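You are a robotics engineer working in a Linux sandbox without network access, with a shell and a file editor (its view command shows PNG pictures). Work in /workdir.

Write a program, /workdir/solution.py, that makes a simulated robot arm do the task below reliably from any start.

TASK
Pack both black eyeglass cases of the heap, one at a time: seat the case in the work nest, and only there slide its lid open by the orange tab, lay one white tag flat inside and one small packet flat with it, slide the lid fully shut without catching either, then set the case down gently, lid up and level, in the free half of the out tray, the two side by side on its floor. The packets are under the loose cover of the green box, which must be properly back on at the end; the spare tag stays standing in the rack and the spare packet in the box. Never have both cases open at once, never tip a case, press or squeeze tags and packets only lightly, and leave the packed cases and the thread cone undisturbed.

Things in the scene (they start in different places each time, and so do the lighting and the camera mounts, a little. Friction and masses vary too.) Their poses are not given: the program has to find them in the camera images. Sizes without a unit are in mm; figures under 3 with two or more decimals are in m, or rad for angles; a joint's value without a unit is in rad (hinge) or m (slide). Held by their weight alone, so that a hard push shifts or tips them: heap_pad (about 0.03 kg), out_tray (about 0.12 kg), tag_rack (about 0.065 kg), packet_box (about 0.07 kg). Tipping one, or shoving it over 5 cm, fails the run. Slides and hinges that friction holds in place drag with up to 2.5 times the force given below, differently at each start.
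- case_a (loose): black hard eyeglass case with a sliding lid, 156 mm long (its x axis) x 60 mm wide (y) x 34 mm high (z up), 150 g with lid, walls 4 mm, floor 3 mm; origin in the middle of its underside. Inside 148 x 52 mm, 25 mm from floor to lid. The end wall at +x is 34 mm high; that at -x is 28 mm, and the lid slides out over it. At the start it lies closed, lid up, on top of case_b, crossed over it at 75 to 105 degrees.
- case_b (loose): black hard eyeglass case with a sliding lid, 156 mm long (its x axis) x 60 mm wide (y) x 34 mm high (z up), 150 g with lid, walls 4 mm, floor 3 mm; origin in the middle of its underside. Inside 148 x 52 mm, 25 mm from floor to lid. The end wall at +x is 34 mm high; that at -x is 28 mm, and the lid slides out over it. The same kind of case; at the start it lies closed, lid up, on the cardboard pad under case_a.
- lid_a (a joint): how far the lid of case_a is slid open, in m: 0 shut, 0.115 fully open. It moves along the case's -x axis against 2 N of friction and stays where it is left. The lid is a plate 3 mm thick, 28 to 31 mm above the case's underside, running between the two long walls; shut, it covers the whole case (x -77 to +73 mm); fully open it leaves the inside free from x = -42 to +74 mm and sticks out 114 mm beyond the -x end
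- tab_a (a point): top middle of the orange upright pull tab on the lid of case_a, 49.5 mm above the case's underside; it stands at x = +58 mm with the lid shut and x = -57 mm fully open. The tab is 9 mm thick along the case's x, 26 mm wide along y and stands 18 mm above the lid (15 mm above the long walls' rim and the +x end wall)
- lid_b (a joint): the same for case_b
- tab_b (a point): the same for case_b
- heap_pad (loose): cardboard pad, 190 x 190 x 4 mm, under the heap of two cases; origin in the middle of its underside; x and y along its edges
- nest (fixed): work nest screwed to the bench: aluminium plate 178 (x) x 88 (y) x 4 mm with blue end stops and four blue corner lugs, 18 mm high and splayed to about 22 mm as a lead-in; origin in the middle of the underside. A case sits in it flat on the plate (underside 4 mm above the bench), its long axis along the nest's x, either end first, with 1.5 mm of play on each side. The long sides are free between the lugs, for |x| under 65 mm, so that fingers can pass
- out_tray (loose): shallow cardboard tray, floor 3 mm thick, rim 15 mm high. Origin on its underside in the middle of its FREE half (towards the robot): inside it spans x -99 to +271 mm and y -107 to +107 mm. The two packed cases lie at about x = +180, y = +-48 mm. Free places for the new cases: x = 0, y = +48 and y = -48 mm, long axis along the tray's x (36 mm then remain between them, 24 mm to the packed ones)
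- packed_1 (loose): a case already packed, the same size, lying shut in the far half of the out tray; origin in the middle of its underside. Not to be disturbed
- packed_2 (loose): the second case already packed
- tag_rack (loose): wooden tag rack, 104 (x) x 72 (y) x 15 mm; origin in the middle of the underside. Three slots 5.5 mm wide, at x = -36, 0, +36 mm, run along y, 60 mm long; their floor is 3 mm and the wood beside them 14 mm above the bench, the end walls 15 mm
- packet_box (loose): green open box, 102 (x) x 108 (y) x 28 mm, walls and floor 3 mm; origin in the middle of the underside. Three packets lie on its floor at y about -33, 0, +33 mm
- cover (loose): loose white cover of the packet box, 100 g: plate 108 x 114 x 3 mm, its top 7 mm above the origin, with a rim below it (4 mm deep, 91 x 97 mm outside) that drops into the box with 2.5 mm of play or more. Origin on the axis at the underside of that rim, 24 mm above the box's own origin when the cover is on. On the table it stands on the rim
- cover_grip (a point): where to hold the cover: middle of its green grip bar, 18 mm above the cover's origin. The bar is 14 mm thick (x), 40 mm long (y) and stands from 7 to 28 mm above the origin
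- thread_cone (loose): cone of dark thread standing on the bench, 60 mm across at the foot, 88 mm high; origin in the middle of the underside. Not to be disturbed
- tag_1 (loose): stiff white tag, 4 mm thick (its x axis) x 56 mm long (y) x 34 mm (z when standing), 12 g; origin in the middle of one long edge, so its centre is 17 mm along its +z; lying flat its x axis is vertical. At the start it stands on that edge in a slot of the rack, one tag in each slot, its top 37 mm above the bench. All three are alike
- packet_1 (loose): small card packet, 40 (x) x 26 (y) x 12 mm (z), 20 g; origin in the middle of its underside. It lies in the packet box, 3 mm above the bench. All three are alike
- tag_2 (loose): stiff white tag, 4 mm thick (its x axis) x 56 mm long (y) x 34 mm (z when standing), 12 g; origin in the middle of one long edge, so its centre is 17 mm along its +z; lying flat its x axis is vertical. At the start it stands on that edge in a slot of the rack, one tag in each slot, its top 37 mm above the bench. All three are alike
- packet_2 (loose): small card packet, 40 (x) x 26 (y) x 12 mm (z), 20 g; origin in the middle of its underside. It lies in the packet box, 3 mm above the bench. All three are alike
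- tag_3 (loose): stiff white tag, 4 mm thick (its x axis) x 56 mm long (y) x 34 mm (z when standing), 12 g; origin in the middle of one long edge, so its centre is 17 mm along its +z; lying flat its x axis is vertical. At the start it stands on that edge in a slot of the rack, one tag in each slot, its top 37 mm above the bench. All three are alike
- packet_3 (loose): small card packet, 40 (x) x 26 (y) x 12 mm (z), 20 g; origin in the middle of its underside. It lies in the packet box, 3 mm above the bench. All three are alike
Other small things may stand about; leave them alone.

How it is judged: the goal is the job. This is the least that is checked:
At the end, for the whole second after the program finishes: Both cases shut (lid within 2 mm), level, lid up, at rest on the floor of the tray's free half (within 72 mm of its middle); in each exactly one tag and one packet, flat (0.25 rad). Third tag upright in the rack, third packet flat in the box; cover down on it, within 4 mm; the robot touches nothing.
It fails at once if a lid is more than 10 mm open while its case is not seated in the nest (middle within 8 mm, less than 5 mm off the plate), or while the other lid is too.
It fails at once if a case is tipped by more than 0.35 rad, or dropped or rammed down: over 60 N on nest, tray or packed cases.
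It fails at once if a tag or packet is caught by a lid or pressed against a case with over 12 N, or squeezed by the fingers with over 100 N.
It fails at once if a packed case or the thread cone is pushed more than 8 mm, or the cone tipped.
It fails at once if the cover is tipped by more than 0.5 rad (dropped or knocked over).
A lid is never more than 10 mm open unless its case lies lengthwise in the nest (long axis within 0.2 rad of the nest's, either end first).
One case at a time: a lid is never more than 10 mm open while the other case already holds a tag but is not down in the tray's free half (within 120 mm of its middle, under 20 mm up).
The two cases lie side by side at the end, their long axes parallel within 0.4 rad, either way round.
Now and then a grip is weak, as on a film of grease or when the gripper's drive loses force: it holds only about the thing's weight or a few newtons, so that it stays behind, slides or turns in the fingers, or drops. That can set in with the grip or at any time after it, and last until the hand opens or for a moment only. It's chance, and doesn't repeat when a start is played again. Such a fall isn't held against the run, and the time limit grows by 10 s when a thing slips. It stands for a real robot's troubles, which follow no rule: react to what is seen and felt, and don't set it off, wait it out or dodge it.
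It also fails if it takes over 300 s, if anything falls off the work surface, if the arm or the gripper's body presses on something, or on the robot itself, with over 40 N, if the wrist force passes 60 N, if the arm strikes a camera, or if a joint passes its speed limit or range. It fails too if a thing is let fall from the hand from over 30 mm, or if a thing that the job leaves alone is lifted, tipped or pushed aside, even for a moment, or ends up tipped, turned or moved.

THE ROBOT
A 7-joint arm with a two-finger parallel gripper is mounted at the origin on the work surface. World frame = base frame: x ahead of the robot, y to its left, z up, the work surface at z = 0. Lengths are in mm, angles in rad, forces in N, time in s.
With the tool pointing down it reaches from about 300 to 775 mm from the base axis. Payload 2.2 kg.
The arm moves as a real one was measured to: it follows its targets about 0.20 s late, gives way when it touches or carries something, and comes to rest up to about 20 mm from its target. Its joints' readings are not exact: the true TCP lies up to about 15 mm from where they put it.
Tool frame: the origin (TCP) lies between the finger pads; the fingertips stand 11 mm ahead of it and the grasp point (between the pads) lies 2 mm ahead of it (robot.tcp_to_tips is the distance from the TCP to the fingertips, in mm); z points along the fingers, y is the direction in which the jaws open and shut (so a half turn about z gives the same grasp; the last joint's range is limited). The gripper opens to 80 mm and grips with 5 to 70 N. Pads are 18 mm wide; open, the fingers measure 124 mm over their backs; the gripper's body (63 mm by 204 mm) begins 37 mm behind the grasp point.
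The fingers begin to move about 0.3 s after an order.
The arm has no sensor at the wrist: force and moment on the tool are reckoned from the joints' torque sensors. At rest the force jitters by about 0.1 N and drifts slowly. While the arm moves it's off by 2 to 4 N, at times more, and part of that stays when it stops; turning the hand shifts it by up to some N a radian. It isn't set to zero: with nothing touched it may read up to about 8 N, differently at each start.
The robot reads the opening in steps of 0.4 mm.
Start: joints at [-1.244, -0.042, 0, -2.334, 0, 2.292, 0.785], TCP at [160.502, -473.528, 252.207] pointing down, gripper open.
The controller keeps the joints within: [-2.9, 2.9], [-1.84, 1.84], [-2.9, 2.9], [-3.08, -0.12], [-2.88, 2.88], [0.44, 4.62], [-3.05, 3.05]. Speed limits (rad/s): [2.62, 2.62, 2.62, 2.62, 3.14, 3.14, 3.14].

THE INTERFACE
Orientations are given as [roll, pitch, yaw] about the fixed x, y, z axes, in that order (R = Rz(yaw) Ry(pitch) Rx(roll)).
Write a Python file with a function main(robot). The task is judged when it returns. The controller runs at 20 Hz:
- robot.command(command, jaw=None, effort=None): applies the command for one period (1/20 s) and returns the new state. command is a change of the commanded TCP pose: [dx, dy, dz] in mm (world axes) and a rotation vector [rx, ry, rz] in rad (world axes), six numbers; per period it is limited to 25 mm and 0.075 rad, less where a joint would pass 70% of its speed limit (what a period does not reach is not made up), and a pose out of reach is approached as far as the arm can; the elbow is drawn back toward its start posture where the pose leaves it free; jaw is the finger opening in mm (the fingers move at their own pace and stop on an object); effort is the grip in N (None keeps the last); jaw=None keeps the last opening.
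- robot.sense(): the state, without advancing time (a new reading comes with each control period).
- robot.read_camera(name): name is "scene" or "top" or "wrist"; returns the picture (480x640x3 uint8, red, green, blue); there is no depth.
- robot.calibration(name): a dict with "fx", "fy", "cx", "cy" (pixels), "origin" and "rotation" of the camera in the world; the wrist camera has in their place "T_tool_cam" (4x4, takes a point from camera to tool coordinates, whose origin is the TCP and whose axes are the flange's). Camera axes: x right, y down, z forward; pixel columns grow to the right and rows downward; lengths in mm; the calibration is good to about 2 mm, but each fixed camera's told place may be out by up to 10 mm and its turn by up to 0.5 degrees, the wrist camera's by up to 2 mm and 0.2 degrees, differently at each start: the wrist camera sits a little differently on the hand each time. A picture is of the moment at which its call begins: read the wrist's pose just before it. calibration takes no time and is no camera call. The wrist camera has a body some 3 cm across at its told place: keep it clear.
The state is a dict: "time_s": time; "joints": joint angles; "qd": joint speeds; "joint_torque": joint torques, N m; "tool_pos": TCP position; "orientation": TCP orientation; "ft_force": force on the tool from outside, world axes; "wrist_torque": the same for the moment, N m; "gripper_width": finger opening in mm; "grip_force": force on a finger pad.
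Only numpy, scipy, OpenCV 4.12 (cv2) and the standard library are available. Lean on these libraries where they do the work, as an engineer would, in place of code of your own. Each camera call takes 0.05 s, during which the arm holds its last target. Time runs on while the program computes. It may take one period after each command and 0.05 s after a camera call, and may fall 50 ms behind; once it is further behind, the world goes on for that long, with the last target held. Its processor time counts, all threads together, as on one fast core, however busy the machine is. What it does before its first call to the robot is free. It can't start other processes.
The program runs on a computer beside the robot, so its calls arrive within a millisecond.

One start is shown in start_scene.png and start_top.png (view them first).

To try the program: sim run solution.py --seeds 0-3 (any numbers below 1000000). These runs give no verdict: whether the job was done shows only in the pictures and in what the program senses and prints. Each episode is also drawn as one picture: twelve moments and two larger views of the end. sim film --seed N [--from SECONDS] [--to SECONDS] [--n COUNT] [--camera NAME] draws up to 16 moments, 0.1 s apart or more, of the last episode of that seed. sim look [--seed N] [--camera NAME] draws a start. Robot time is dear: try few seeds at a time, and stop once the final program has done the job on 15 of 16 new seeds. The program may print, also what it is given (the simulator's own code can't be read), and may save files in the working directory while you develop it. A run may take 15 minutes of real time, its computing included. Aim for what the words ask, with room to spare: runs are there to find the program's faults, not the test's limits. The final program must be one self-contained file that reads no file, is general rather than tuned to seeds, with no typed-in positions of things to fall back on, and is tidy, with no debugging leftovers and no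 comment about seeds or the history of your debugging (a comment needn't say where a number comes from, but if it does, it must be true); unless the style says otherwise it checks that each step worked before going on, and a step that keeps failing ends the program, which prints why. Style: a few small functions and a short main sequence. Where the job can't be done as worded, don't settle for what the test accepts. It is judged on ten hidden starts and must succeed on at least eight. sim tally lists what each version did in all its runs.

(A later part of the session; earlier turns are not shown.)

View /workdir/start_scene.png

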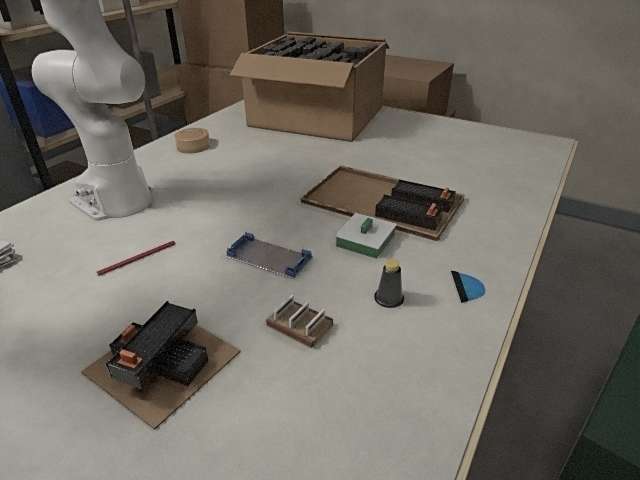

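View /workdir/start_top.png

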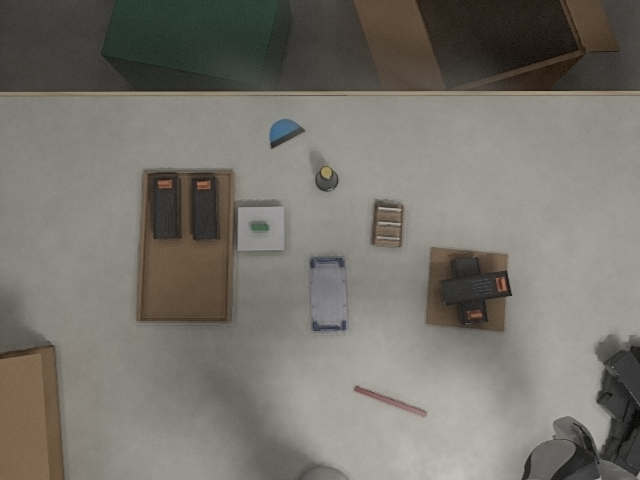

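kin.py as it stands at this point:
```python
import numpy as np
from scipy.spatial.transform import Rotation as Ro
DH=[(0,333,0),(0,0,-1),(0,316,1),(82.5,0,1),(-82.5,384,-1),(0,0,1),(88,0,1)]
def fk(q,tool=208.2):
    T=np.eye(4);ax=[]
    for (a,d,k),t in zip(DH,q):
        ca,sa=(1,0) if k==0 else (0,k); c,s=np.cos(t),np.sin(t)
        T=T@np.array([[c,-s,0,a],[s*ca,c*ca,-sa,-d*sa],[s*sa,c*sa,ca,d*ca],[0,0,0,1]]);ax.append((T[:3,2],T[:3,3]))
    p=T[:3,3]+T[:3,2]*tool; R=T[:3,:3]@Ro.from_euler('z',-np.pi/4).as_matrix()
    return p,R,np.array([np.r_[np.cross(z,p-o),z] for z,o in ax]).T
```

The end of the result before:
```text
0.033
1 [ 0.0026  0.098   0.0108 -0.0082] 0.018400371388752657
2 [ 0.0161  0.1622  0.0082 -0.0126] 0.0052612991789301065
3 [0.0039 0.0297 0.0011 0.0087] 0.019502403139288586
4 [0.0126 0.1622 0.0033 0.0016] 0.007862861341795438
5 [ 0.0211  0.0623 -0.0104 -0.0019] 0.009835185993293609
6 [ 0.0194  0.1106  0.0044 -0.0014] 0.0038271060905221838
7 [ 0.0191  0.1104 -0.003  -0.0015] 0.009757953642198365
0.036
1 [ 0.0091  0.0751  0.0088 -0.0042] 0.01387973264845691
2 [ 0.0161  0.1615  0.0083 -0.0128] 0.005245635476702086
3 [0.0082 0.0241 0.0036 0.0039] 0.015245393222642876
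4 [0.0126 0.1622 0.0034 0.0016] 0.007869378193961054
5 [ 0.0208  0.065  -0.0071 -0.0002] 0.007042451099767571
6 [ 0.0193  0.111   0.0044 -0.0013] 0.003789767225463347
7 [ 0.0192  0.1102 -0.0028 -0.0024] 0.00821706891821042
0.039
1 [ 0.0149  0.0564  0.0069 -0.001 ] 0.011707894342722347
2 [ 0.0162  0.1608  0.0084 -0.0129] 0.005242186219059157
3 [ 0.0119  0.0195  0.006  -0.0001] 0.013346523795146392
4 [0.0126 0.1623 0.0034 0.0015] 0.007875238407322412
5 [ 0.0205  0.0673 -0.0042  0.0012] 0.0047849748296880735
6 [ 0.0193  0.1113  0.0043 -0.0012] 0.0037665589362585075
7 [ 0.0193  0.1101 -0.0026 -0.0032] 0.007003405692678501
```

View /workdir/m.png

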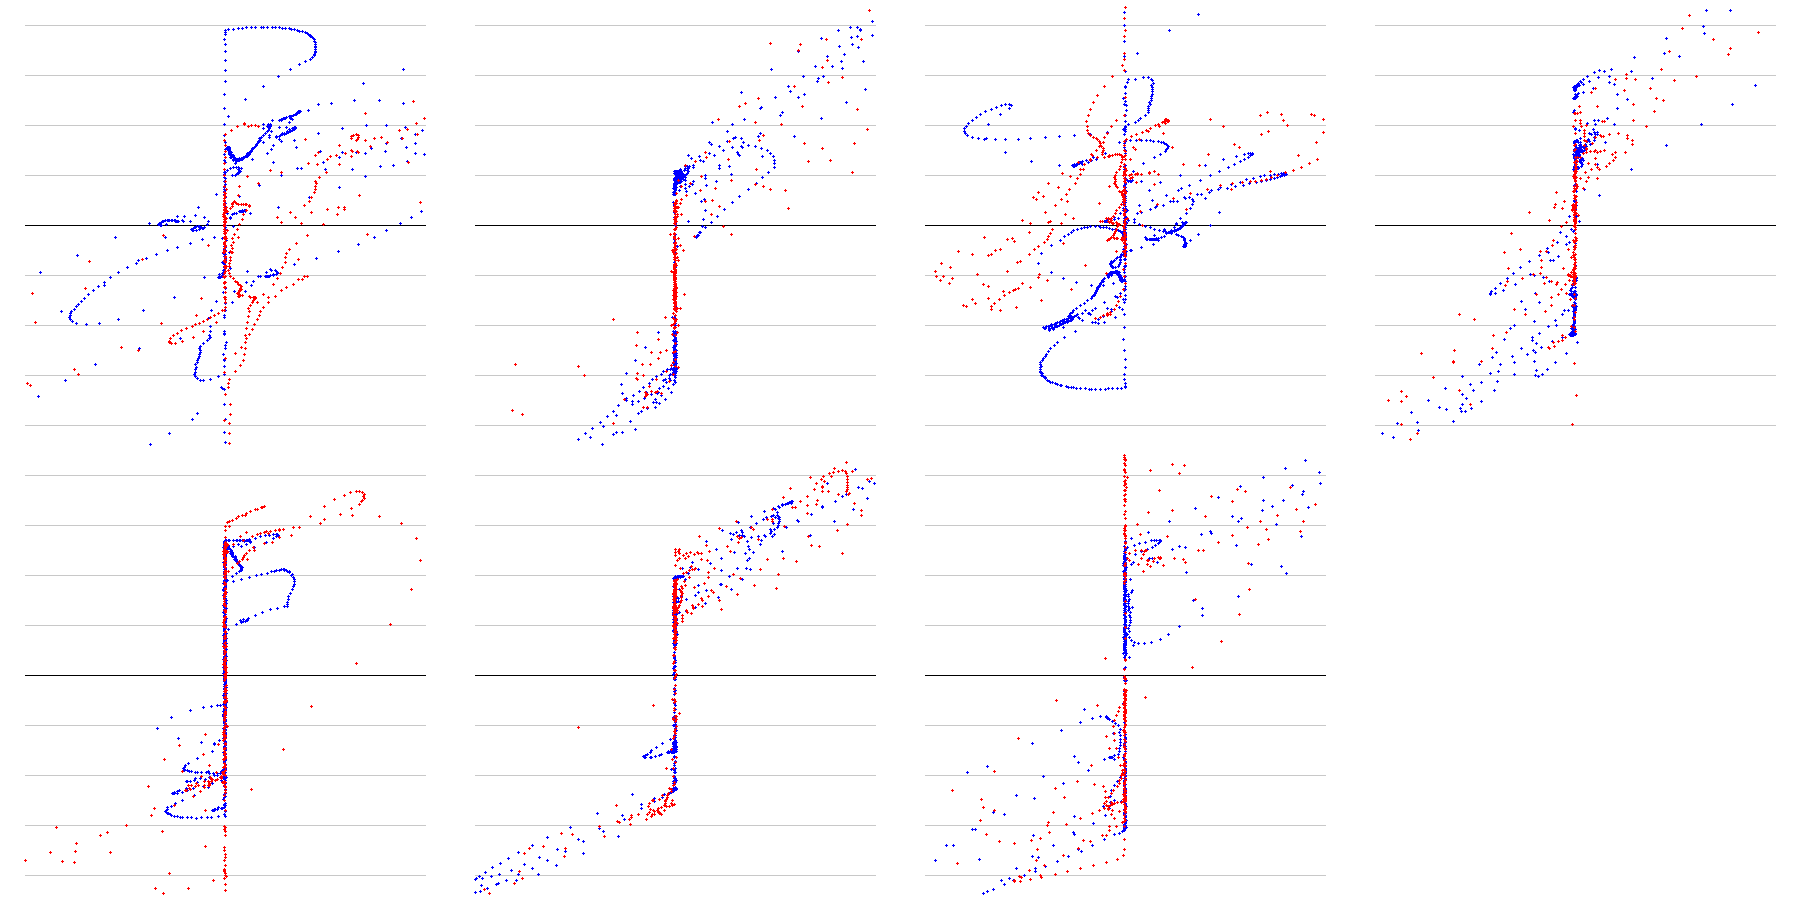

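```bash
cd /workdir; cat > an3.py <<'E'
exec(open('an.py').read().split('for k in')[0])
for k,dl in ((.041,.1),(.041,.075),(.041,.125)):
  print(k,dl)
  D=[cmds('d/p1.pk',k,900),cmds('d/p2.pk',k,440)]
  JJ=[np.array([fk(q)[2] for q in d[2]]) for d in D]
  for j in range(7):
    A=[];b=[]
    for (T,S,Q,V),J in zip(D,JJ):
        e=np.array([np.interp(T-dl,T,S[:,i]) for i in range(7)]).T-Q;m=(abs(V[:,j])>.008)&(abs(V[:,j])<.5);acc=np.gradient(V,T,axis=0)
        Jv=J[:,:3]/1000;Jw=J[:,3:]
        f=lambda Jx,x:np.einsum('nki,nkj,nj->ni',Jx,Jx,x)[:,j]
        A.append(np.c_[np.sign(V[:,j]),V[:,j],acc[:,j],np.ones(len(T)),-f(Jv,e),-f(Jw,e),f(Jv,V),f(Jw,V),f(Jv,acc)][m]);b.append(e[m,j])
    A=np.vstack(A);b=np.concatenate(b);x=np.linalg.lstsq(A,b,rcond=None)[0];print(j+1,x,np.std(A@x-b).round(4))
E
python3 an3.py
```

```text
0.041 0.1
1 [0.0153 0.1548 0.01   0.0045 7.2251 0.6698 0.1957 0.0674 0.0575] 0.0086
2 [ 0.0176  0.1706  0.0107 -0.0195  1.9444  0.1449 -0.0303  0.0183  0.0133] 0.0036
3 [ 0.0132  0.1242  0.0124 -0.0021 -2.1256 -0.394  -0.3654 -0.0421 -0.0464] 0.0103
4 [ 0.0159  0.2198  0.0031  0.0127  2.7491  0.2229 -0.2119  0.1174  0.0026] 0.0049
5 [ 0.0207  0.0645 -0.0029  0.0022  8.3072  0.0078  0.6696 -0.0002  0.1028] 0.0036
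6 [ 0.0273  0.0871 -0.0014  0.0139  7.3236  0.5851  0.5943  0.0675 -0.0044] 0.0016
7 [ 0.0348  0.0995 -0.0031 -0.0054  0.      1.55   -0.      0.1536 -0.    ] 0.0035
0.041 0.075
1 [0.0159 0.1806 0.0093 0.0047 8.521  0.688  0.4938 0.0865 0.0959] 0.0085
2 [ 0.0202  0.1935  0.0173 -0.0257  3.3886  0.2645  0.1392  0.0255  0.0276] 0.0032
3 [ 0.0134  0.1461  0.0134 -0.0019 -1.7675 -0.3661 -0.3824 -0.0481 -0.0461] 0.0104
4 [0.0188 0.2537 0.0069 0.0194 4.7558 0.2152 0.0289 0.1182 0.0261] 0.0048
5 [ 0.0209  0.0867 -0.0004  0.0023  6.6146  0.0818  0.7413  0.0103  0.1087] 0.0035
6 [0.0271 0.1086 0.0021 0.0133 6.9944 0.562  0.7045 0.0701 0.021 ] 0.0015
7 [ 0.0356  0.1222  0.0027 -0.0054  0.      1.5535 -0.      0.1927 -0.    ] 0.0027
0.041 0.125
1 [ 0.0149  0.1287  0.0095  0.0042  6.1231  0.6337 -0.0319  0.0476  0.0375] 0.0087
2 [ 0.0158  0.1445  0.0056 -0.0146  0.7624  0.0668 -0.1385  0.0169  0.0068] 0.0039
3 [ 0.0132  0.1011  0.0113 -0.0021 -2.1608 -0.3987 -0.3157 -0.0327 -0.0435] 0.0103
4 [ 0.014   0.1896  0.0003  0.0087  1.4756  0.2409 -0.3392  0.1106 -0.0067] 0.0049
5 [ 0.0205  0.0393 -0.0046  0.0022  8.7084 -0.0376  0.4638 -0.0045  0.0913] 0.0037
6 [ 0.027   0.0645 -0.0037  0.0136  7.3901  0.5601  0.4539  0.0581 -0.022 ] 0.0016
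7 [ 0.0324  0.0734 -0.0067 -0.0051 -0.      1.3364 -0.      0.1    -0.    ] 0.0045
```

```bash
cd /workdir; cat > an4.py <<'E'
exec(open('an.py').read().split('for k in')[0])
Kq=np.array([40,30,50,25,35,25,10.]);Dq=np.array([4,6,5,5,3,2,1.])
D=[cmds('d/p1.pk',.041,900),cmds('d/p2.pk',.041,440)]
JJ=[np.array([fk(q)[2] for q in d[2]]) for d in D]
for kx,dl in ((200,.075),(400,.05),(400,.075),(400,.1),(750,.075)):
  print(kx,dl)
  for j in range(7):
    A=[];b=[]
    for (T,S,Q,V),J in zip(D,JJ):
        e=np.array([np.interp(T-dl,T,S[:,i]) for i in range(7)]).T-Q;m=(abs(V[:,j])>.008)&(abs(V[:,j])<.5);acc=np.gradient(V,T,axis=0)
        Jv=J[:,:3]/1000;Jw=J[:,3:]
        f=lambda Jx,x:np.einsum('nki,nkj,nj->ni',Jx,Jx,x)[:,j]
        tau=Kq[j]*e[:,j]+kx*f(Jv,e)+15*f(Jw,e)-Dq[j]*V[:,j]-2*f(Jw,V)
        A.append(np.c_[np.sign(V[:,j]),V[:,j],acc[:,j],np.ones(len(T)),f(Jv,V),f(Jv,acc)][m]);b.append(tau[m])
    A=np.vstack(A);b=np.concatenate(b);x=np.linalg.lstsq(A,b,rcond=None)[0];print(j+1,x,np.std(A@x-b).round(4))
E
python3 an4.py
```

```text
200 0.075
1 [0.6524 3.3055 0.3275 0.0977 5.4858 2.5616] 0.3568
2 [ 0.7204  0.0919  0.6531 -1.1812 13.4337  1.6739] 0.1089
3 [0.7758 1.4958 0.4327 0.1061 6.8572 1.1581] 0.5823
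4 [0.5711 1.3723 0.1677 0.8838 7.0959 1.7512] 0.1658
5 [ 0.7927 -0.5872 -0.0577  0.0666 30.4801  2.1975] 0.1347
6 [ 0.6909  0.7614  0.0363  0.3708 21.5211  0.5291] 0.041
7 [ 0.351   0.1646  0.0282 -0.0407  0.      0.    ] 0.0381
400 0.05
1 [ 0.6566  4.1701  0.4194  0.1986 36.7377  5.3909] 0.3644
2 [ 1.0085  0.5073  1.0855 -1.8445 47.1018  3.9956] 0.2145
3 [ 0.8056  3.4951  0.5659  0.2268 36.5346  3.9281] 0.611
4 [ 0.8475  3.2855  0.2414  1.5561 32.0483  4.452 ] 0.198
5 [ 0.8508 -0.0146  0.0398  0.0546 54.7411  3.3288] 0.1884
6 [ 0.6965  2.1869  0.0437  0.5817 67.6767  2.6384] 0.123
7 [ 0.3605  0.5393  0.0793 -0.0746  0.      0.    ] 0.0572
400 0.075
1 [ 0.7039  3.6981  0.4327  0.1447 24.9258  4.0813] 0.3689
2 [ 0.9564  0.1883  0.9029 -1.8405 38.7106  3.0906] 0.1987
3 [ 0.7714  1.2993  0.2785  0.1806 28.0929  3.246 ] 0.6161
4 [ 0.8321  2.4643  0.0478  1.545  24.1298  3.7306] 0.2055
5 [ 0.8015 -0.6813 -0.0694  0.0688 51.5619  3.4718] 0.1359
6 [ 0.6999  1.5735 -0.0447  0.577  58.4343  1.1962] 0.1179
7 [ 0.351   0.1646  0.0282 -0.0407  0.      0.    ] 0.0381
400 0.1
1 [ 0.7512  3.226   0.4461  0.0907 13.114   2.7717] 0.4302
2 [ 0.9043 -0.1306  0.7204 -1.8365 30.3194  2.1856] 0.226
3 [ 0.7372 -0.8965 -0.0088  0.1345 19.6512  2.564 ] 0.6498
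4 [ 0.8167  1.643  -0.1457  1.5339 16.2113  3.0092] 0.2337
5 [ 0.7521 -1.3479 -0.1787  0.0829 48.3826  3.6149] 0.1816
6 [ 0.7033  0.9602 -0.1331  0.5724 49.192  -0.2459] 0.1157
7 [ 0.3414 -0.21   -0.0229 -0.0067 -0.     -0.    ] 0.1071
750 0.075
1 [ 0.794   4.3851  0.617   0.2268 58.9459  6.7409] 0.4511
2 [ 1.3693  0.3571  1.3402 -2.9941 82.9452  5.5699] 0.4203
3 [ 0.7636  0.9554  0.0088  0.311  65.2555  6.9   ] 0.7287
4 [ 1.2889  4.3751 -0.1619  2.7022 53.9391  7.1946] 0.3104
5 [ 0.8169 -0.8459 -0.0899  0.0725 88.4551  5.702 ] 0.1399
6 [  0.7155   2.9948  -0.1863   0.9379 123.0325   2.3636] 0.2859
7 [ 0.351   0.1646  0.0282 -0.0407  0.      0.    ] 0.0381
```

```bash
cd /workdir; sed -i 's/^        sp=sp+p0.*$//' an.py; sed -i 's/((200,.075).*/((150,.075),(250,.075),(400,.075),(750,.075)):/' an4.py; python3 an4.py
```

```text
150 0.075
1 [0.6495 2.9131 0.2172 0.3595 0.9074 2.1626] 0.3918
2 [ 0.6605  0.0668  0.5829 -0.4057  6.5884  1.2838] 0.1113
3 [0.765  1.5828 0.475  0.2064 1.7302 0.609 ] 0.6185
4 [0.5369 1.0459 0.2047 0.4081 2.931  1.2597] 0.1357
5 [ 0.6682  0.1175 -0.0714 -0.0258 31.2464  4.0668] 0.297
6 [ 0.6954  0.8039  0.0727  0.1687 12.3785  0.6752] 0.0843
7 [0.3375 0.1357 0.0636 0.0202 0.     0.    ] 0.0751
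250 0.075
1 [ 0.6811  3.019   0.2689  0.4661 10.791   2.8661] 0.3935
2 [ 0.7743  0.0943  0.6933 -0.5528 18.9593  2.0636] 0.1087
3 [ 0.7642  1.3481  0.4026  0.3295 12.3975  1.6076] 0.6373
4 [ 0.6765  1.5957  0.1514  0.5745 11.3408  2.2451] 0.1554
5 [ 0.6719  0.0744 -0.0784 -0.019  41.8949  4.5809] 0.2953
6 [ 0.6942  1.2646  0.0315  0.2246 30.9556  1.0024] 0.0864
7 [0.3375 0.1357 0.0636 0.0202 0.     0.    ] 0.0751
400 0.075
1 [ 0.7284  3.1778  0.3466  0.626  25.6165  3.9214] 0.4112
2 [ 0.9451  0.1355  0.859  -0.7734 37.5156  3.2331] 0.1543
3 [ 0.763   0.9962  0.294   0.5141 28.3984  3.1057] 0.6783
4 [ 0.886   2.4204  0.0714  0.8242 23.9556  3.7231] 0.2006
5 [ 0.6773  0.0098 -0.0888 -0.0088 57.8676  5.3521] 0.293
6 [ 0.6925  1.9556 -0.0302  0.3086 58.8213  1.4933] 0.1325
7 [0.3375 0.1357 0.0636 0.0202 0.     0.    ] 0.0751
750 0.075
1 [ 0.8389  3.5485  0.5277  0.9991 60.2094  6.3838] 0.5097
2 [ 1.3435  0.2317  1.2455 -1.2882 80.8137  5.9622] 0.3345
3 [ 0.7601  0.175   0.0407  0.9449 65.7338  6.6011] 0.8202
4 [ 1.3746  4.3448 -0.1153  1.4069 53.39    7.1717] 0.3358
5 [ 0.6901 -0.141  -0.1133  0.0151 95.1374  7.1516] 0.289
6 [  0.6884   3.5679  -0.1743   0.5045 123.8412   2.6388] 0.2927
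7 [0.3375 0.1357 0.0636 0.0202 0.     0.    ] 0.0751
```

```bash
cd /workdir; cat > tune.py <<'E'
import numpy as np,sys
from kin import fk as fk0
import cv2
from scipy.spatial.transform import Rotation as Ro
np.set_printoptions(precision=3,suppress=True,linewidth=170)
def fk(q):
    p,R,J=fk0(q);J[:3]/=1000;return p/1000,R,J
rv=lambda R:cv2.Rodrigues(R)[0].ravel()
ex=lambda v:cv2.Rodrigues(np.array(v,float))[0]
Kq=np.array([40,30,50,25,35,25,10.]);Dq=np.array([4,6,5,5,3,2,1.]);F=np.array([.7,.75,.7,.65,.75,.7,.35])
class Plant:
    def __init__(s,seed):
        g=np.random.default_rng(seed);s.q=np.array([0,.1,0,-2.4,0,2.5,.785]);s.v=np.zeros(7);s.qc=s.q.copy();s.h=[s.qc.copy()]*2
        s.F=F*g.uniform(.8,1.2,7);s.kx=g.uniform(150,400);s.f=g.uniform(-2,2,3);s.p,s.R,_=fk(s.q);s.g=g
    def command(s,d):
        s.p=s.p+d[:3];s.R=ex(d[3:])@s.R
        p,R,J=fk(s.qc);P=np.linalg.pinv(J);s.qc=s.qc-.041*(np.eye(7)-P@J)[:,2]*s.qc[2]
        for i in range(2):
            p,R,J=fk(s.qc);s.qc=s.qc+P@np.r_[s.p-p,rv(s.R@R.T)]
        s.h=s.h[-2:]+[s.qc.copy()]
        J=fk(s.q)[2];K=np.diag(Kq)+J.T@np.diag([s.kx]*3+[15]*3)@J;D=np.diag(Dq)+J.T@np.diag([s.kx/12]*3+[2]*3)@J
        M=np.diag([.4,.7,.4,.2,.05,.05,.03])+2.5*J[:3].T@J[:3];dt=.01;A=M/dt+D
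        for i in range(5):
            u=s.h[0]+(s.h[1]-s.h[0])*(i+1)/5
            b=M@s.v/dt+K@(u-s.q)+J[:3].T@s.f
            for it in range(4):
                for j in range(7):
                    r=b[j]-A[j]@s.v+A[j,j]*s.v[j]; s.v[j]=(r-s.F[j] if r>s.F[j] else r+s.F[j] if r<-s.F[j] else 0)/A[j,j]
            s.q=s.q+s.v*dt
def run(par,seed,log=None):
    T,al,v0,ki,dl,ki2,wq=par
    pl=Plant(seed);p,R,J=fk(pl.q);sp,sR=p.copy(),R.copy();I=np.zeros(6);gp,gR=p.copy(),R.copy();hist=[(gp,gR)]*4;cost=[]
    dn=lambda y,l=0:Ro.from_euler('xyz',[np.pi,l,y]).as_matrix()
    for tp,tR,dur,fine in (([.48,-.33,.17],dn(1.4),2,0),([.482,-.333,.06],dn(1.42),1,1),([.48,-.33,.09],dn(1.42),.5,1),([.47,.01,.05],dn(0.1),2,0),([.47,.01,.025],dn(0.1),1,1),([.47,.01,.13],dn(0.1),.8,0),([.53,.0,.12],dn(1.6),1.6,0),([.532,.003,.047],dn(1.6),.9,1),([.417,-.01,.047],dn(1.6),1.8,1),([.63,.15,.12],dn(2.5,-.3),1.6,0),([.633,.148,.02],dn(2.5,-.3),1,1)):
        p0,R0=gp,gR;dp=np.array(tp)-p0;dr=rv(tR@R0.T);n=int(dur*20);es=[]
        for i in range(1,n+15):
            u=min(1,i/n);u=u*u*(3-2*u);np_,nR=p0+u*dp,ex(u*dr)@R0
            vr=np.r_[np_-gp,rv(nR@gR.T)]*20;gp,gR=np_,nR;hist.append((gp,gR))
            qd=pl.v+pl.g.normal(0,.001,7)
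            p,R,J=fk(pl.q);P=np.linalg.pinv(J);K=np.diag(Kq)+J.T@np.diag([250]*3+[15]*3)@J;D=np.diag(Dq)+J.T@np.diag([20]*3+[2]*3)@J
            a,b=hist[-4];e=np.r_[a-p,rv(b@R.T)]
            ep=e+dl*(vr-J@qd)
            v=P@(vr+ep/T)+qd-P@J@qd
            I+=ki*np.clip(e,-ki2,ki2)
            tau=al*F*np.tanh((v+wq*qd)/v0)+D@v
            o=J@np.linalg.solve(K,tau)+I
            a,b=hist[-2]
            cp=a+o[:3];cR=ex(o[3:])@b
            d=np.r_[cp-sp,rv(cR@sR.T)];pl.command(d);sp,sR=cp,cR
            es.append(e*[1e3,1e3,1e3,100,100,100])
        es=np.array(es)
        if log is not None: log+=list(es)
        if fine:
            t=dp/np.linalg.norm(dp);lat=es[:,:3]-np.outer(es[:,:3]@t,t);cost.append([np.sqrt((lat[n//2:]**2).sum(1).mean()),np.sqrt((es[n+6:,:3]**2).sum(1).mean()),np.sqrt((es[n+6:,3:]**2).sum(1).mean())])
        else: cost.append([0,np.sqrt((es[n+6:,:3]**2).sum(1).mean()),np.sqrt((es[n+6:,3:]**2).sum(1).mean())])
    return np.mean(cost,0)
def f(par): return np.mean([run(par,s) for s in range(3)],0)
if __name__=='__main__':
    from multiprocessing import Pool
    g=np.random.default_rng(0);mu=np.log([.3,.7,.015,.1,.08,.004,.1]);sg=np.array([.5,.25,.6,.6,.5,.6,1])
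    with Pool(4) as po:
        for it in range(7):
            X=mu+sg*g.normal(size=(32,7));C=np.array(po.map(f,np.exp(X)));o=np.argsort(np.nan_to_num(C.sum(1),nan=1e9))[:7]
            mu=X[o].mean(0);sg=.5*sg+.5*X[o].std(0);print(np.exp(X[o[0]]),C[o[0]],np.exp(mu),flush=True)
E
time OMP_NUM_THREADS=1 OPENBLAS_NUM_THREADS=1 python3 tune.py
```

```text
[0.234 0.76  0.013 0.259 0.155 0.006 0.011] [0.351 0.818 0.253] [0.175 0.669 0.013 0.128 0.074 0.005 0.067]
[0.119 0.851 0.011 0.14  0.076 0.009 0.049] [0.351 0.656 0.155] [0.145 0.806 0.009 0.143 0.061 0.005 0.058]
[0.116 0.968 0.008 0.12  0.062 0.003 0.189] [0.315 0.647 0.134] [0.113 0.88  0.009 0.122 0.054 0.003 0.07 ]
[0.122 0.929 0.008 0.181 0.05  0.002 0.134] [0.308 0.597 0.124] [0.119 0.883 0.006 0.131 0.05  0.002 0.091]
[0.121 0.893 0.008 0.17  0.052 0.003 0.195] [0.298 0.566 0.116] [0.119 0.892 0.006 0.118 0.05  0.003 0.135]
[0.12  0.897 0.01  0.156 0.054 0.004 0.37 ] [0.299 0.593 0.114] [0.116 0.897 0.007 0.112 0.054 0.003 0.214]
[0.107 0.863 0.006 0.12  0.056 0.004 0.349] [0.295 0.531 0.12 ] [0.11  0.889 0.007 0.113 0.053 0.004 0.312]

real	2m23.430s
user	9m24.664s
sys	0m0.165s
```

```bash
cd /workdir; cat > an5.py <<'E'
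import pickle,numpy as np,cv2
from scipy.spatial.transform import Rotation as Ro
c,t,l,s=pickle.load(open('d/p2.pk','rb'))
I=[cv2.resize(s[i][1][...,::-1],None,fx=1,fy=1) for i in (0,1,2,3,13,14,15,17,19)]
cv2.imwrite('m.png',np.vstack([np.hstack(I[i:i+3]) for i in (0,3,6)]))
E
python3 an5.py
```

View /workdir/m.png

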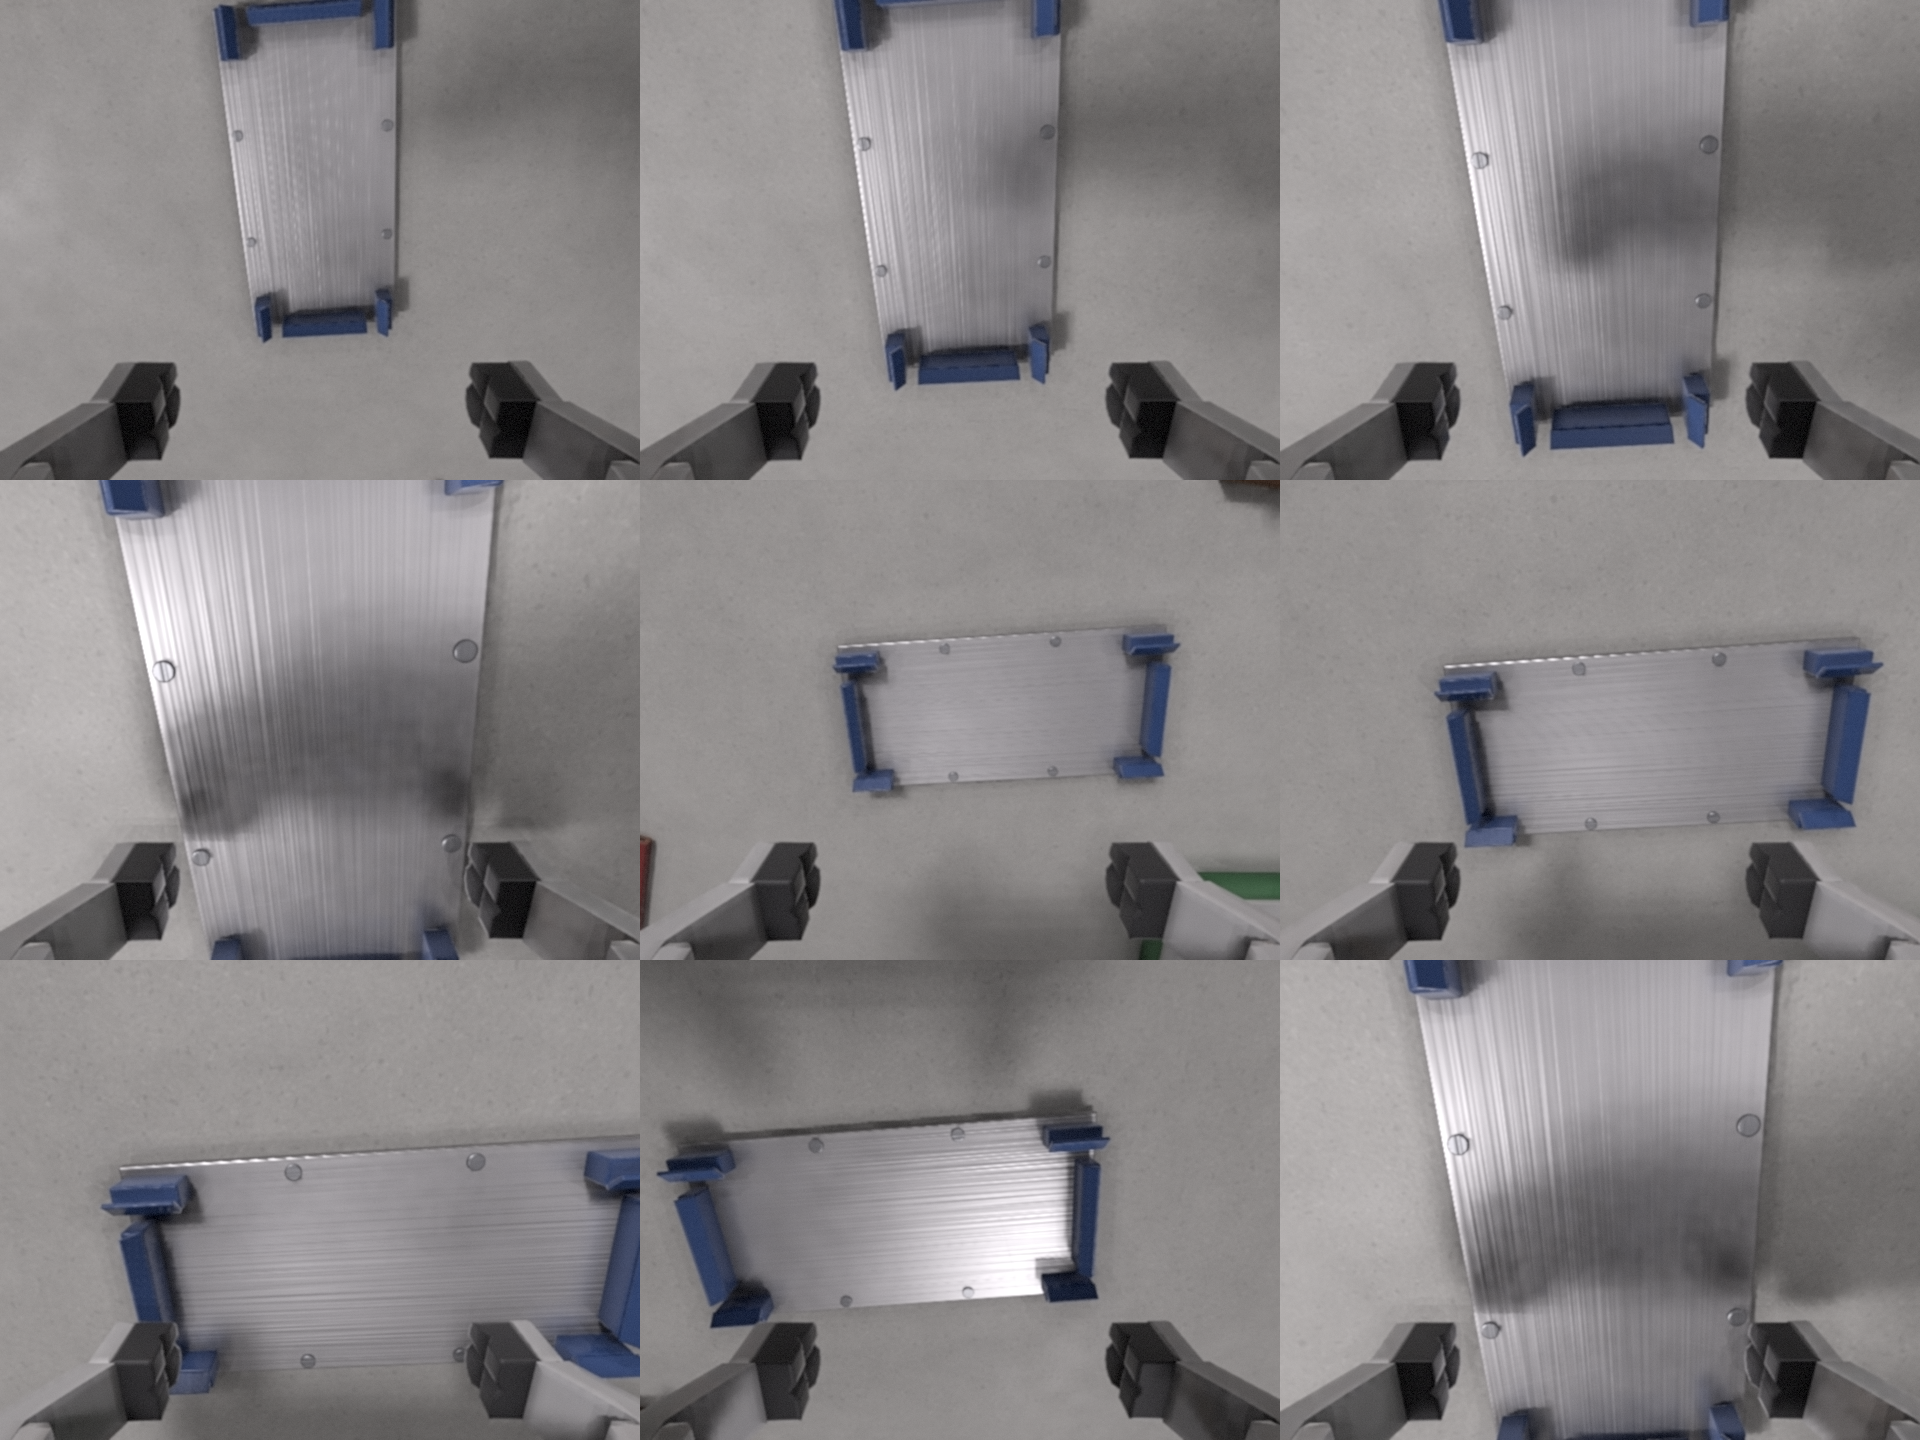

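```bash
cd /workdir; cat > vis.py <<'E'
import cv2, numpy as np
from scipy.optimize import least_squares
from scipy.spatial.transform import Rotation

def pose(x=0.0, y=0.0, z=0.0, yaw=0.0, pitch=0.0, roll=0.0):
    T = np.eye(4)
    T[:3, :3] = Rotation.from_euler("xyz", [roll, pitch, yaw]).as_matrix()
    T[:3, 3] = x, y, z
    return T
def apply(T, points): return np.asarray(points) @ T[:3, :3].T + T[:3, 3]
def yaw_of(T): return np.arctan2(T[1, 0], T[0, 0])
inv=np.linalg.inv
DARK, ORANGE, BLUE, GREEN, WOOD, WHITE = range(6)
COLOURS = np.array([[-1, 0, 0], [.8, 0, -.8], [-1.5, 0, 1.5], [-1.2, 2, -.8], [2, 0, -2], [0, 0, 1]], np.float32)

def side(normal, span, colour, top, foot=None, step=4.0):
    """Samples along one straight side; top and foot are (distance along the normal, height) of its two edges."""
    n = np.array([*normal, 0.0])
    count = max(2, int((span[1] - span[0] - 3) / step) + 1)
    along = np.outer(np.linspace(span[0] + 1.5, span[1] - 1.5, count), np.abs(n[[1, 0, 2]]))
    edges = [along + n * d + [0, 0, z] for d, z in (top, foot or top)]
    return np.c_[edges[0], edges[1], np.tile(n, (count, 1)), np.full(count, colour)]

def block(x, y, lx, ly, top, foot, colour, step=4.0):
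    xs, ys = (x - lx / 2, x + lx / 2), (y - ly / 2, y + ly / 2)
    return np.vstack([side(n, span, colour, (d, top), (d, foot), step) for n, span, d in (
        ((1, 0), ys, xs[1]), ((-1, 0), ys, -xs[0]), ((0, 1), xs, ys[1]), ((0, -1), xs, -ys[0]))])

class View:
    def __init__(self, image, cal, T):
        self.image, self.T = image.astype(np.float32), T
        self.K = np.array([[cal["fx"], 0, cal["cx"]], [0, cal["fy"], cal["cy"]], [0, 0, 1]])
        self.P = self.K @ inv(T)[:3]
    def project(self, points):
        h = points @ self.P[:, :3].T + self.P[:, 3]
        return h[..., :2] / h[..., 2:]
    def outline(self, model, T):
        eye = apply(inv(T), self.T[:3, 3])
        reach = [((model[:, k:k + 3] - eye) * model[:, 6:9]).sum(1) / (eye[2] - model[:, k + 2]) for k in (0, 3)]
        return np.where((reach[0] >= reach[1])[:, None], model[:, :3], model[:, 3:6])
    def edges(self, model, T, reach):
        points = self.outline(model, T)
        uv = self.project(apply(T, points))
        t = self.project(apply(T, points + np.cross([0, 0, 1], model[:, 6:9]))) - uv
        n = np.c_[-t[:, 1], t[:, 0]] / np.linalg.norm(t, axis=1)[:, None]
        n *= np.sign((n * (self.project(apply(T, points + model[:, 6:9])) - uv)).sum(1))[:, None]
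        steps = np.arange(-reach - 2, reach + 2.1, 0.5)
        grid = (uv[:, None] + steps[:, None] * n[:, None]).astype(np.float32)
        rgb = cv2.remap(self.image, grid, None, cv2.INTER_LINEAR, borderValue=(np.nan,) * 3)
        value = (rgb * COLOURS[model[:, 9].astype(int)][:, None]).sum(2) / (rgb.mean((1, 2))[:, None] + 20)
        seen = np.isfinite(value).all(1)
        value = cv2.blur(np.nan_to_num(value), (3, 1))
        drop, steps = value[:, :-6] - value[:, 6:], steps[3:-3]
        best = (drop * (1 - 0.5 * (steps / (reach + 1)) ** 2))[:, 1:-1].argmax(1) + 1
        a, b, c = (drop[np.arange(len(drop)), best + k] for k in (-1, 0, 1))
        found = seen & (b > 0.07) & (b >= a) & (b >= c)
        offset = steps[best] + 0.25 * (a - c) / np.minimum(a - 2 * b + c, -1e-9)
        return points, n, uv + offset[:, None] * n, found, seen, offset
def fit(view, model, T, z_sigma=20.0, tilt_sigma=0.003, reaches=(10,5,3)):
    x = np.zeros(6); prior=np.array([0,0,1/z_sigma,0,1/tilt_sigma,1/tilt_sigma])
    def moved(x):
        M=np.eye(4); M[:3,:3]=cv2.Rodrigues(x[:2:-1].copy())[0]; M[:3,3]=x[:3]; return T@M
    for reach in reaches:
        points, n, uv, found, seen, _ = view.edges(model, moved(x), reach)
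        if found.sum()<8: return T,0
        def res(x): return np.r_[((view.project(apply(moved(x), points[found])) - uv[found]) * n[found]).sum(1), x*prior]
        x = least_squares(res, x, loss="cauchy", f_scale=reach / 4, x_scale=[1,1,1,.01,.01,.01],max_nfev=8,ftol=1e-3).x
    return moved(x), (abs(res(x)[:-6])<1.5).sum()/max(seen.sum(),1)
def draw(view,model,T,im=None,col=(0,255,0)):
    im=view.image.astype(np.uint8)[...,::-1].copy() if im is None else im
    for u in view.project(apply(T,view.outline(model,T))):
        if abs(u).max()<2000: cv2.circle(im,(int(u[0]*8),int(u[1]*8)),8,col,-1,16,3)
    return im
def wview(cal,shot):
    s,im=shot; return View(im,cal['wrist'],pose(*s['tool_pos'],*s['orientation'][::-1])@cal['wrist']['T_tool_cam'])
E
cat > an6.py <<'E'
import pickle
from vis import *
np.set_printoptions(precision=3,suppress=True,linewidth=160)
c,t,l,s=pickle.load(open('d/p2.pk','rb'))
def nest(p):
    x0,x1,yi,yo,zb,yf,zf,xi,xo,hw,xf=p;m=[]
    for a in (1,-1):
        for b in (1,-1):
            xs=sorted((a*67,a*84));ys=sorted((b*31.5,b*37.5))
            m+=[side((0,b),xs,BLUE,(yf,zf),(yo,4),2),side((0,-b),xs,BLUE,(-yi,zb),(-yi,4),2),side((-a,0),ys,BLUE,(-x0,zf-1),(-x0,4),1)]
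        m+=[side((a,0),(-22,22),BLUE,(xf,zf),(xo,4),2),side((-a,0),(-22,22),BLUE,(-xi,zb),(-xi,4),2)]
    return np.vstack(m)
p=np.array([65,85,31.5,37.5,18,37,22,79.5,85.5,25,85])
V=[wview(c,x) for x in s]; Ts=[]
for v in V:
    T,q=fit(v,nest(p),Ts[-1] if Ts else pose(490,15,5,.03),reaches=(25,12,6,3));Ts.append(T)
use=[0,1,2,5,7,9,11,13,14,15,17]
for it in range(3):
    E=[V[i].edges(nest(p),Ts[i],3) for i in use]
    def res(x):
        m=nest(x[:11]);r=[]
        for k,i in enumerate(use):
            T=Ts[i]@pose(*x[11+6*k:17+6*k]);_,n,uv,f,_,_=E[k]
            r+=[((V[i].project(apply(T,V[i].outline(m,T)))-uv)*n).sum(1)[f],x[15+6*k:17+6*k]/.005]
        return np.concatenate(r+[(x[:11]-p0)*[.3,1,3,.1,.3,.1,.1,10,.1,1,.1]])
    p0=np.array([65,85,31.5,37.5,18,37,22,79.5,85.5,25,85])
    r=least_squares(res,np.r_[p,np.zeros(6*len(use))],loss='cauchy',f_scale=.7,x_scale='jac');p=r.x[:11];print(p,np.median(abs(r.fun)))
    for k,i in enumerate(use):Ts[i]=Ts[i]@pose(*r.x[11+6*k:17+6*k])
I=[]
for i,v in enumerate(V):
    T,q=fit(v,nest(p),pose(*Ts[i][:3,3],yaw_of(Ts[i])),tilt_sigma=.02);print(i,s[i][0]['tool_pos'].round(0),s[i][0]['orientation'][1:].round(2),'|',T[:3,3].round(1),Rotation.from_matrix(T[:3,:3]).as_euler('xyz'),round(q,2),s[i][0]['joints'][2].round(2));I.append(draw(v,nest(p),T))
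I=[I[i] for i in (0,2,9,13,15,17)]
cv2.imwrite('m.png',np.vstack([np.hstack(I[i:i+3]) for i in (0,3)]))
E
python3 an6.py
```

View /workdir/m.png

```text
[65.162 85.    31.531 37.854 17.304 37.426 20.211 79.499 85.961 25.    84.979] 0.1683297365879702
[65.249 85.    31.628 38.024 17.141 37.512 19.624 79.496 86.45  25.    84.905] 0.17523020347787258
[65.291 85.    31.732 38.002 17.617 37.502 19.553 79.495 86.44  25.    84.919] 0.17101761521203834
0 [469.  13. 148.] [ 0. -0.] | [494.1  12.1  10.6] [-0.014 -0.021  0.068] 0.64 0.33
1 [468.  15. 107.] [0. 0.] | [493.8  13.5   9.9] [ 0.003 -0.018  0.067] 0.61 0.21
2 [468.  15.  70.] [-0. -0.] | [493.8  13.7  10. ] [-0.01  -0.022  0.066] 0.53 0.12
3 [470.  15.  34.] [-0.  0.] | [494.   14.1   8.2] [-0.009  0.005  0.065] 0.44 0.07
4 [460.  15. 151.] [0. 0.] | [494.3  12.9  10.9] [-0.013 -0.017  0.066] 0.68 0.08
5 [551.  16. 145.] [ 0. -0.] | [494.1  11.2   9.3] [-0.016 -0.019  0.069] 0.55 0.05
6 [464.  14. 154.] [-0.  0.] | [494.4  12.7  11.2] [-0.019 -0.02   0.068] 0.65 0.04
7 [385.  15. 155.] [-0.01 -0.  ] | [489.8  13.8   0.6] [-0.044  0.132  0.069] 0.71 0.03
8 [472.  16. 144.] [ 0.01 -0.  ] | [494.1  12.7  10.7] [-0.016 -0.021  0.069] 0.68 0.02
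9 [467.  93. 152.] [-0. -0.] | [495.2  14.   10.4] [ 0.   -0.01  0.06] 0.65 0.06
10 [469.  15. 147.] [0.01 0.  ] | [494.2  12.9  10.9] [-0.013 -0.022  0.068] 0.72 -0.02
11 [465. -62. 151.] [-0.  0.] | [493.4   9.1  11. ] [-0.025 -0.023  0.06 ] 0.66 -0.08
12 [469.  14. 151.] [-0. -0.] | [494.1  12.7  11. ] [-0.007 -0.024  0.068] 0.68 0.01
13 [468.  15. 150.] [-0.    1.57] | [495.   13.8  13.1] [ 0.024 -0.015  0.064] 0.55 0.05
14 [469.  15. 100.] [-0.01  1.57] | [496.9  13.2   8.7] [-0.008 -0.015  0.067] 0.76 0.04
15 [471.  15.  59.] [-0.    1.58] | [496.6  13.8   8.3] [-0.005 -0.015  0.069] 0.62 0.02
16 [470.  11.  61.] [0.34 1.56] | [496.1  16.9   8.4] [-0.013 -0.01   0.063] 0.56 -0.36
17 [468.  16. 100.] [ 0.01 -1.58] | [492.4  16.9   8.6] [-0.01  -0.019  0.068] 0.76 -0.27
18 [470.  14.  94.] [-0.5   0.01] | [491.2  17.7  12.1] [ 0.006 -0.022  0.073] 0.45 -0.68
19 [468.  17.  36.] [-0.04 -0.  ] | [494.1  15.3   9.1] [-0.02  -0.005  0.085] 0.52 0.3
20 [467.  15.  20.] [ 0. -0.] | [494.   15.2  10.5] [0.    0.    0.085] 0 0.06
```

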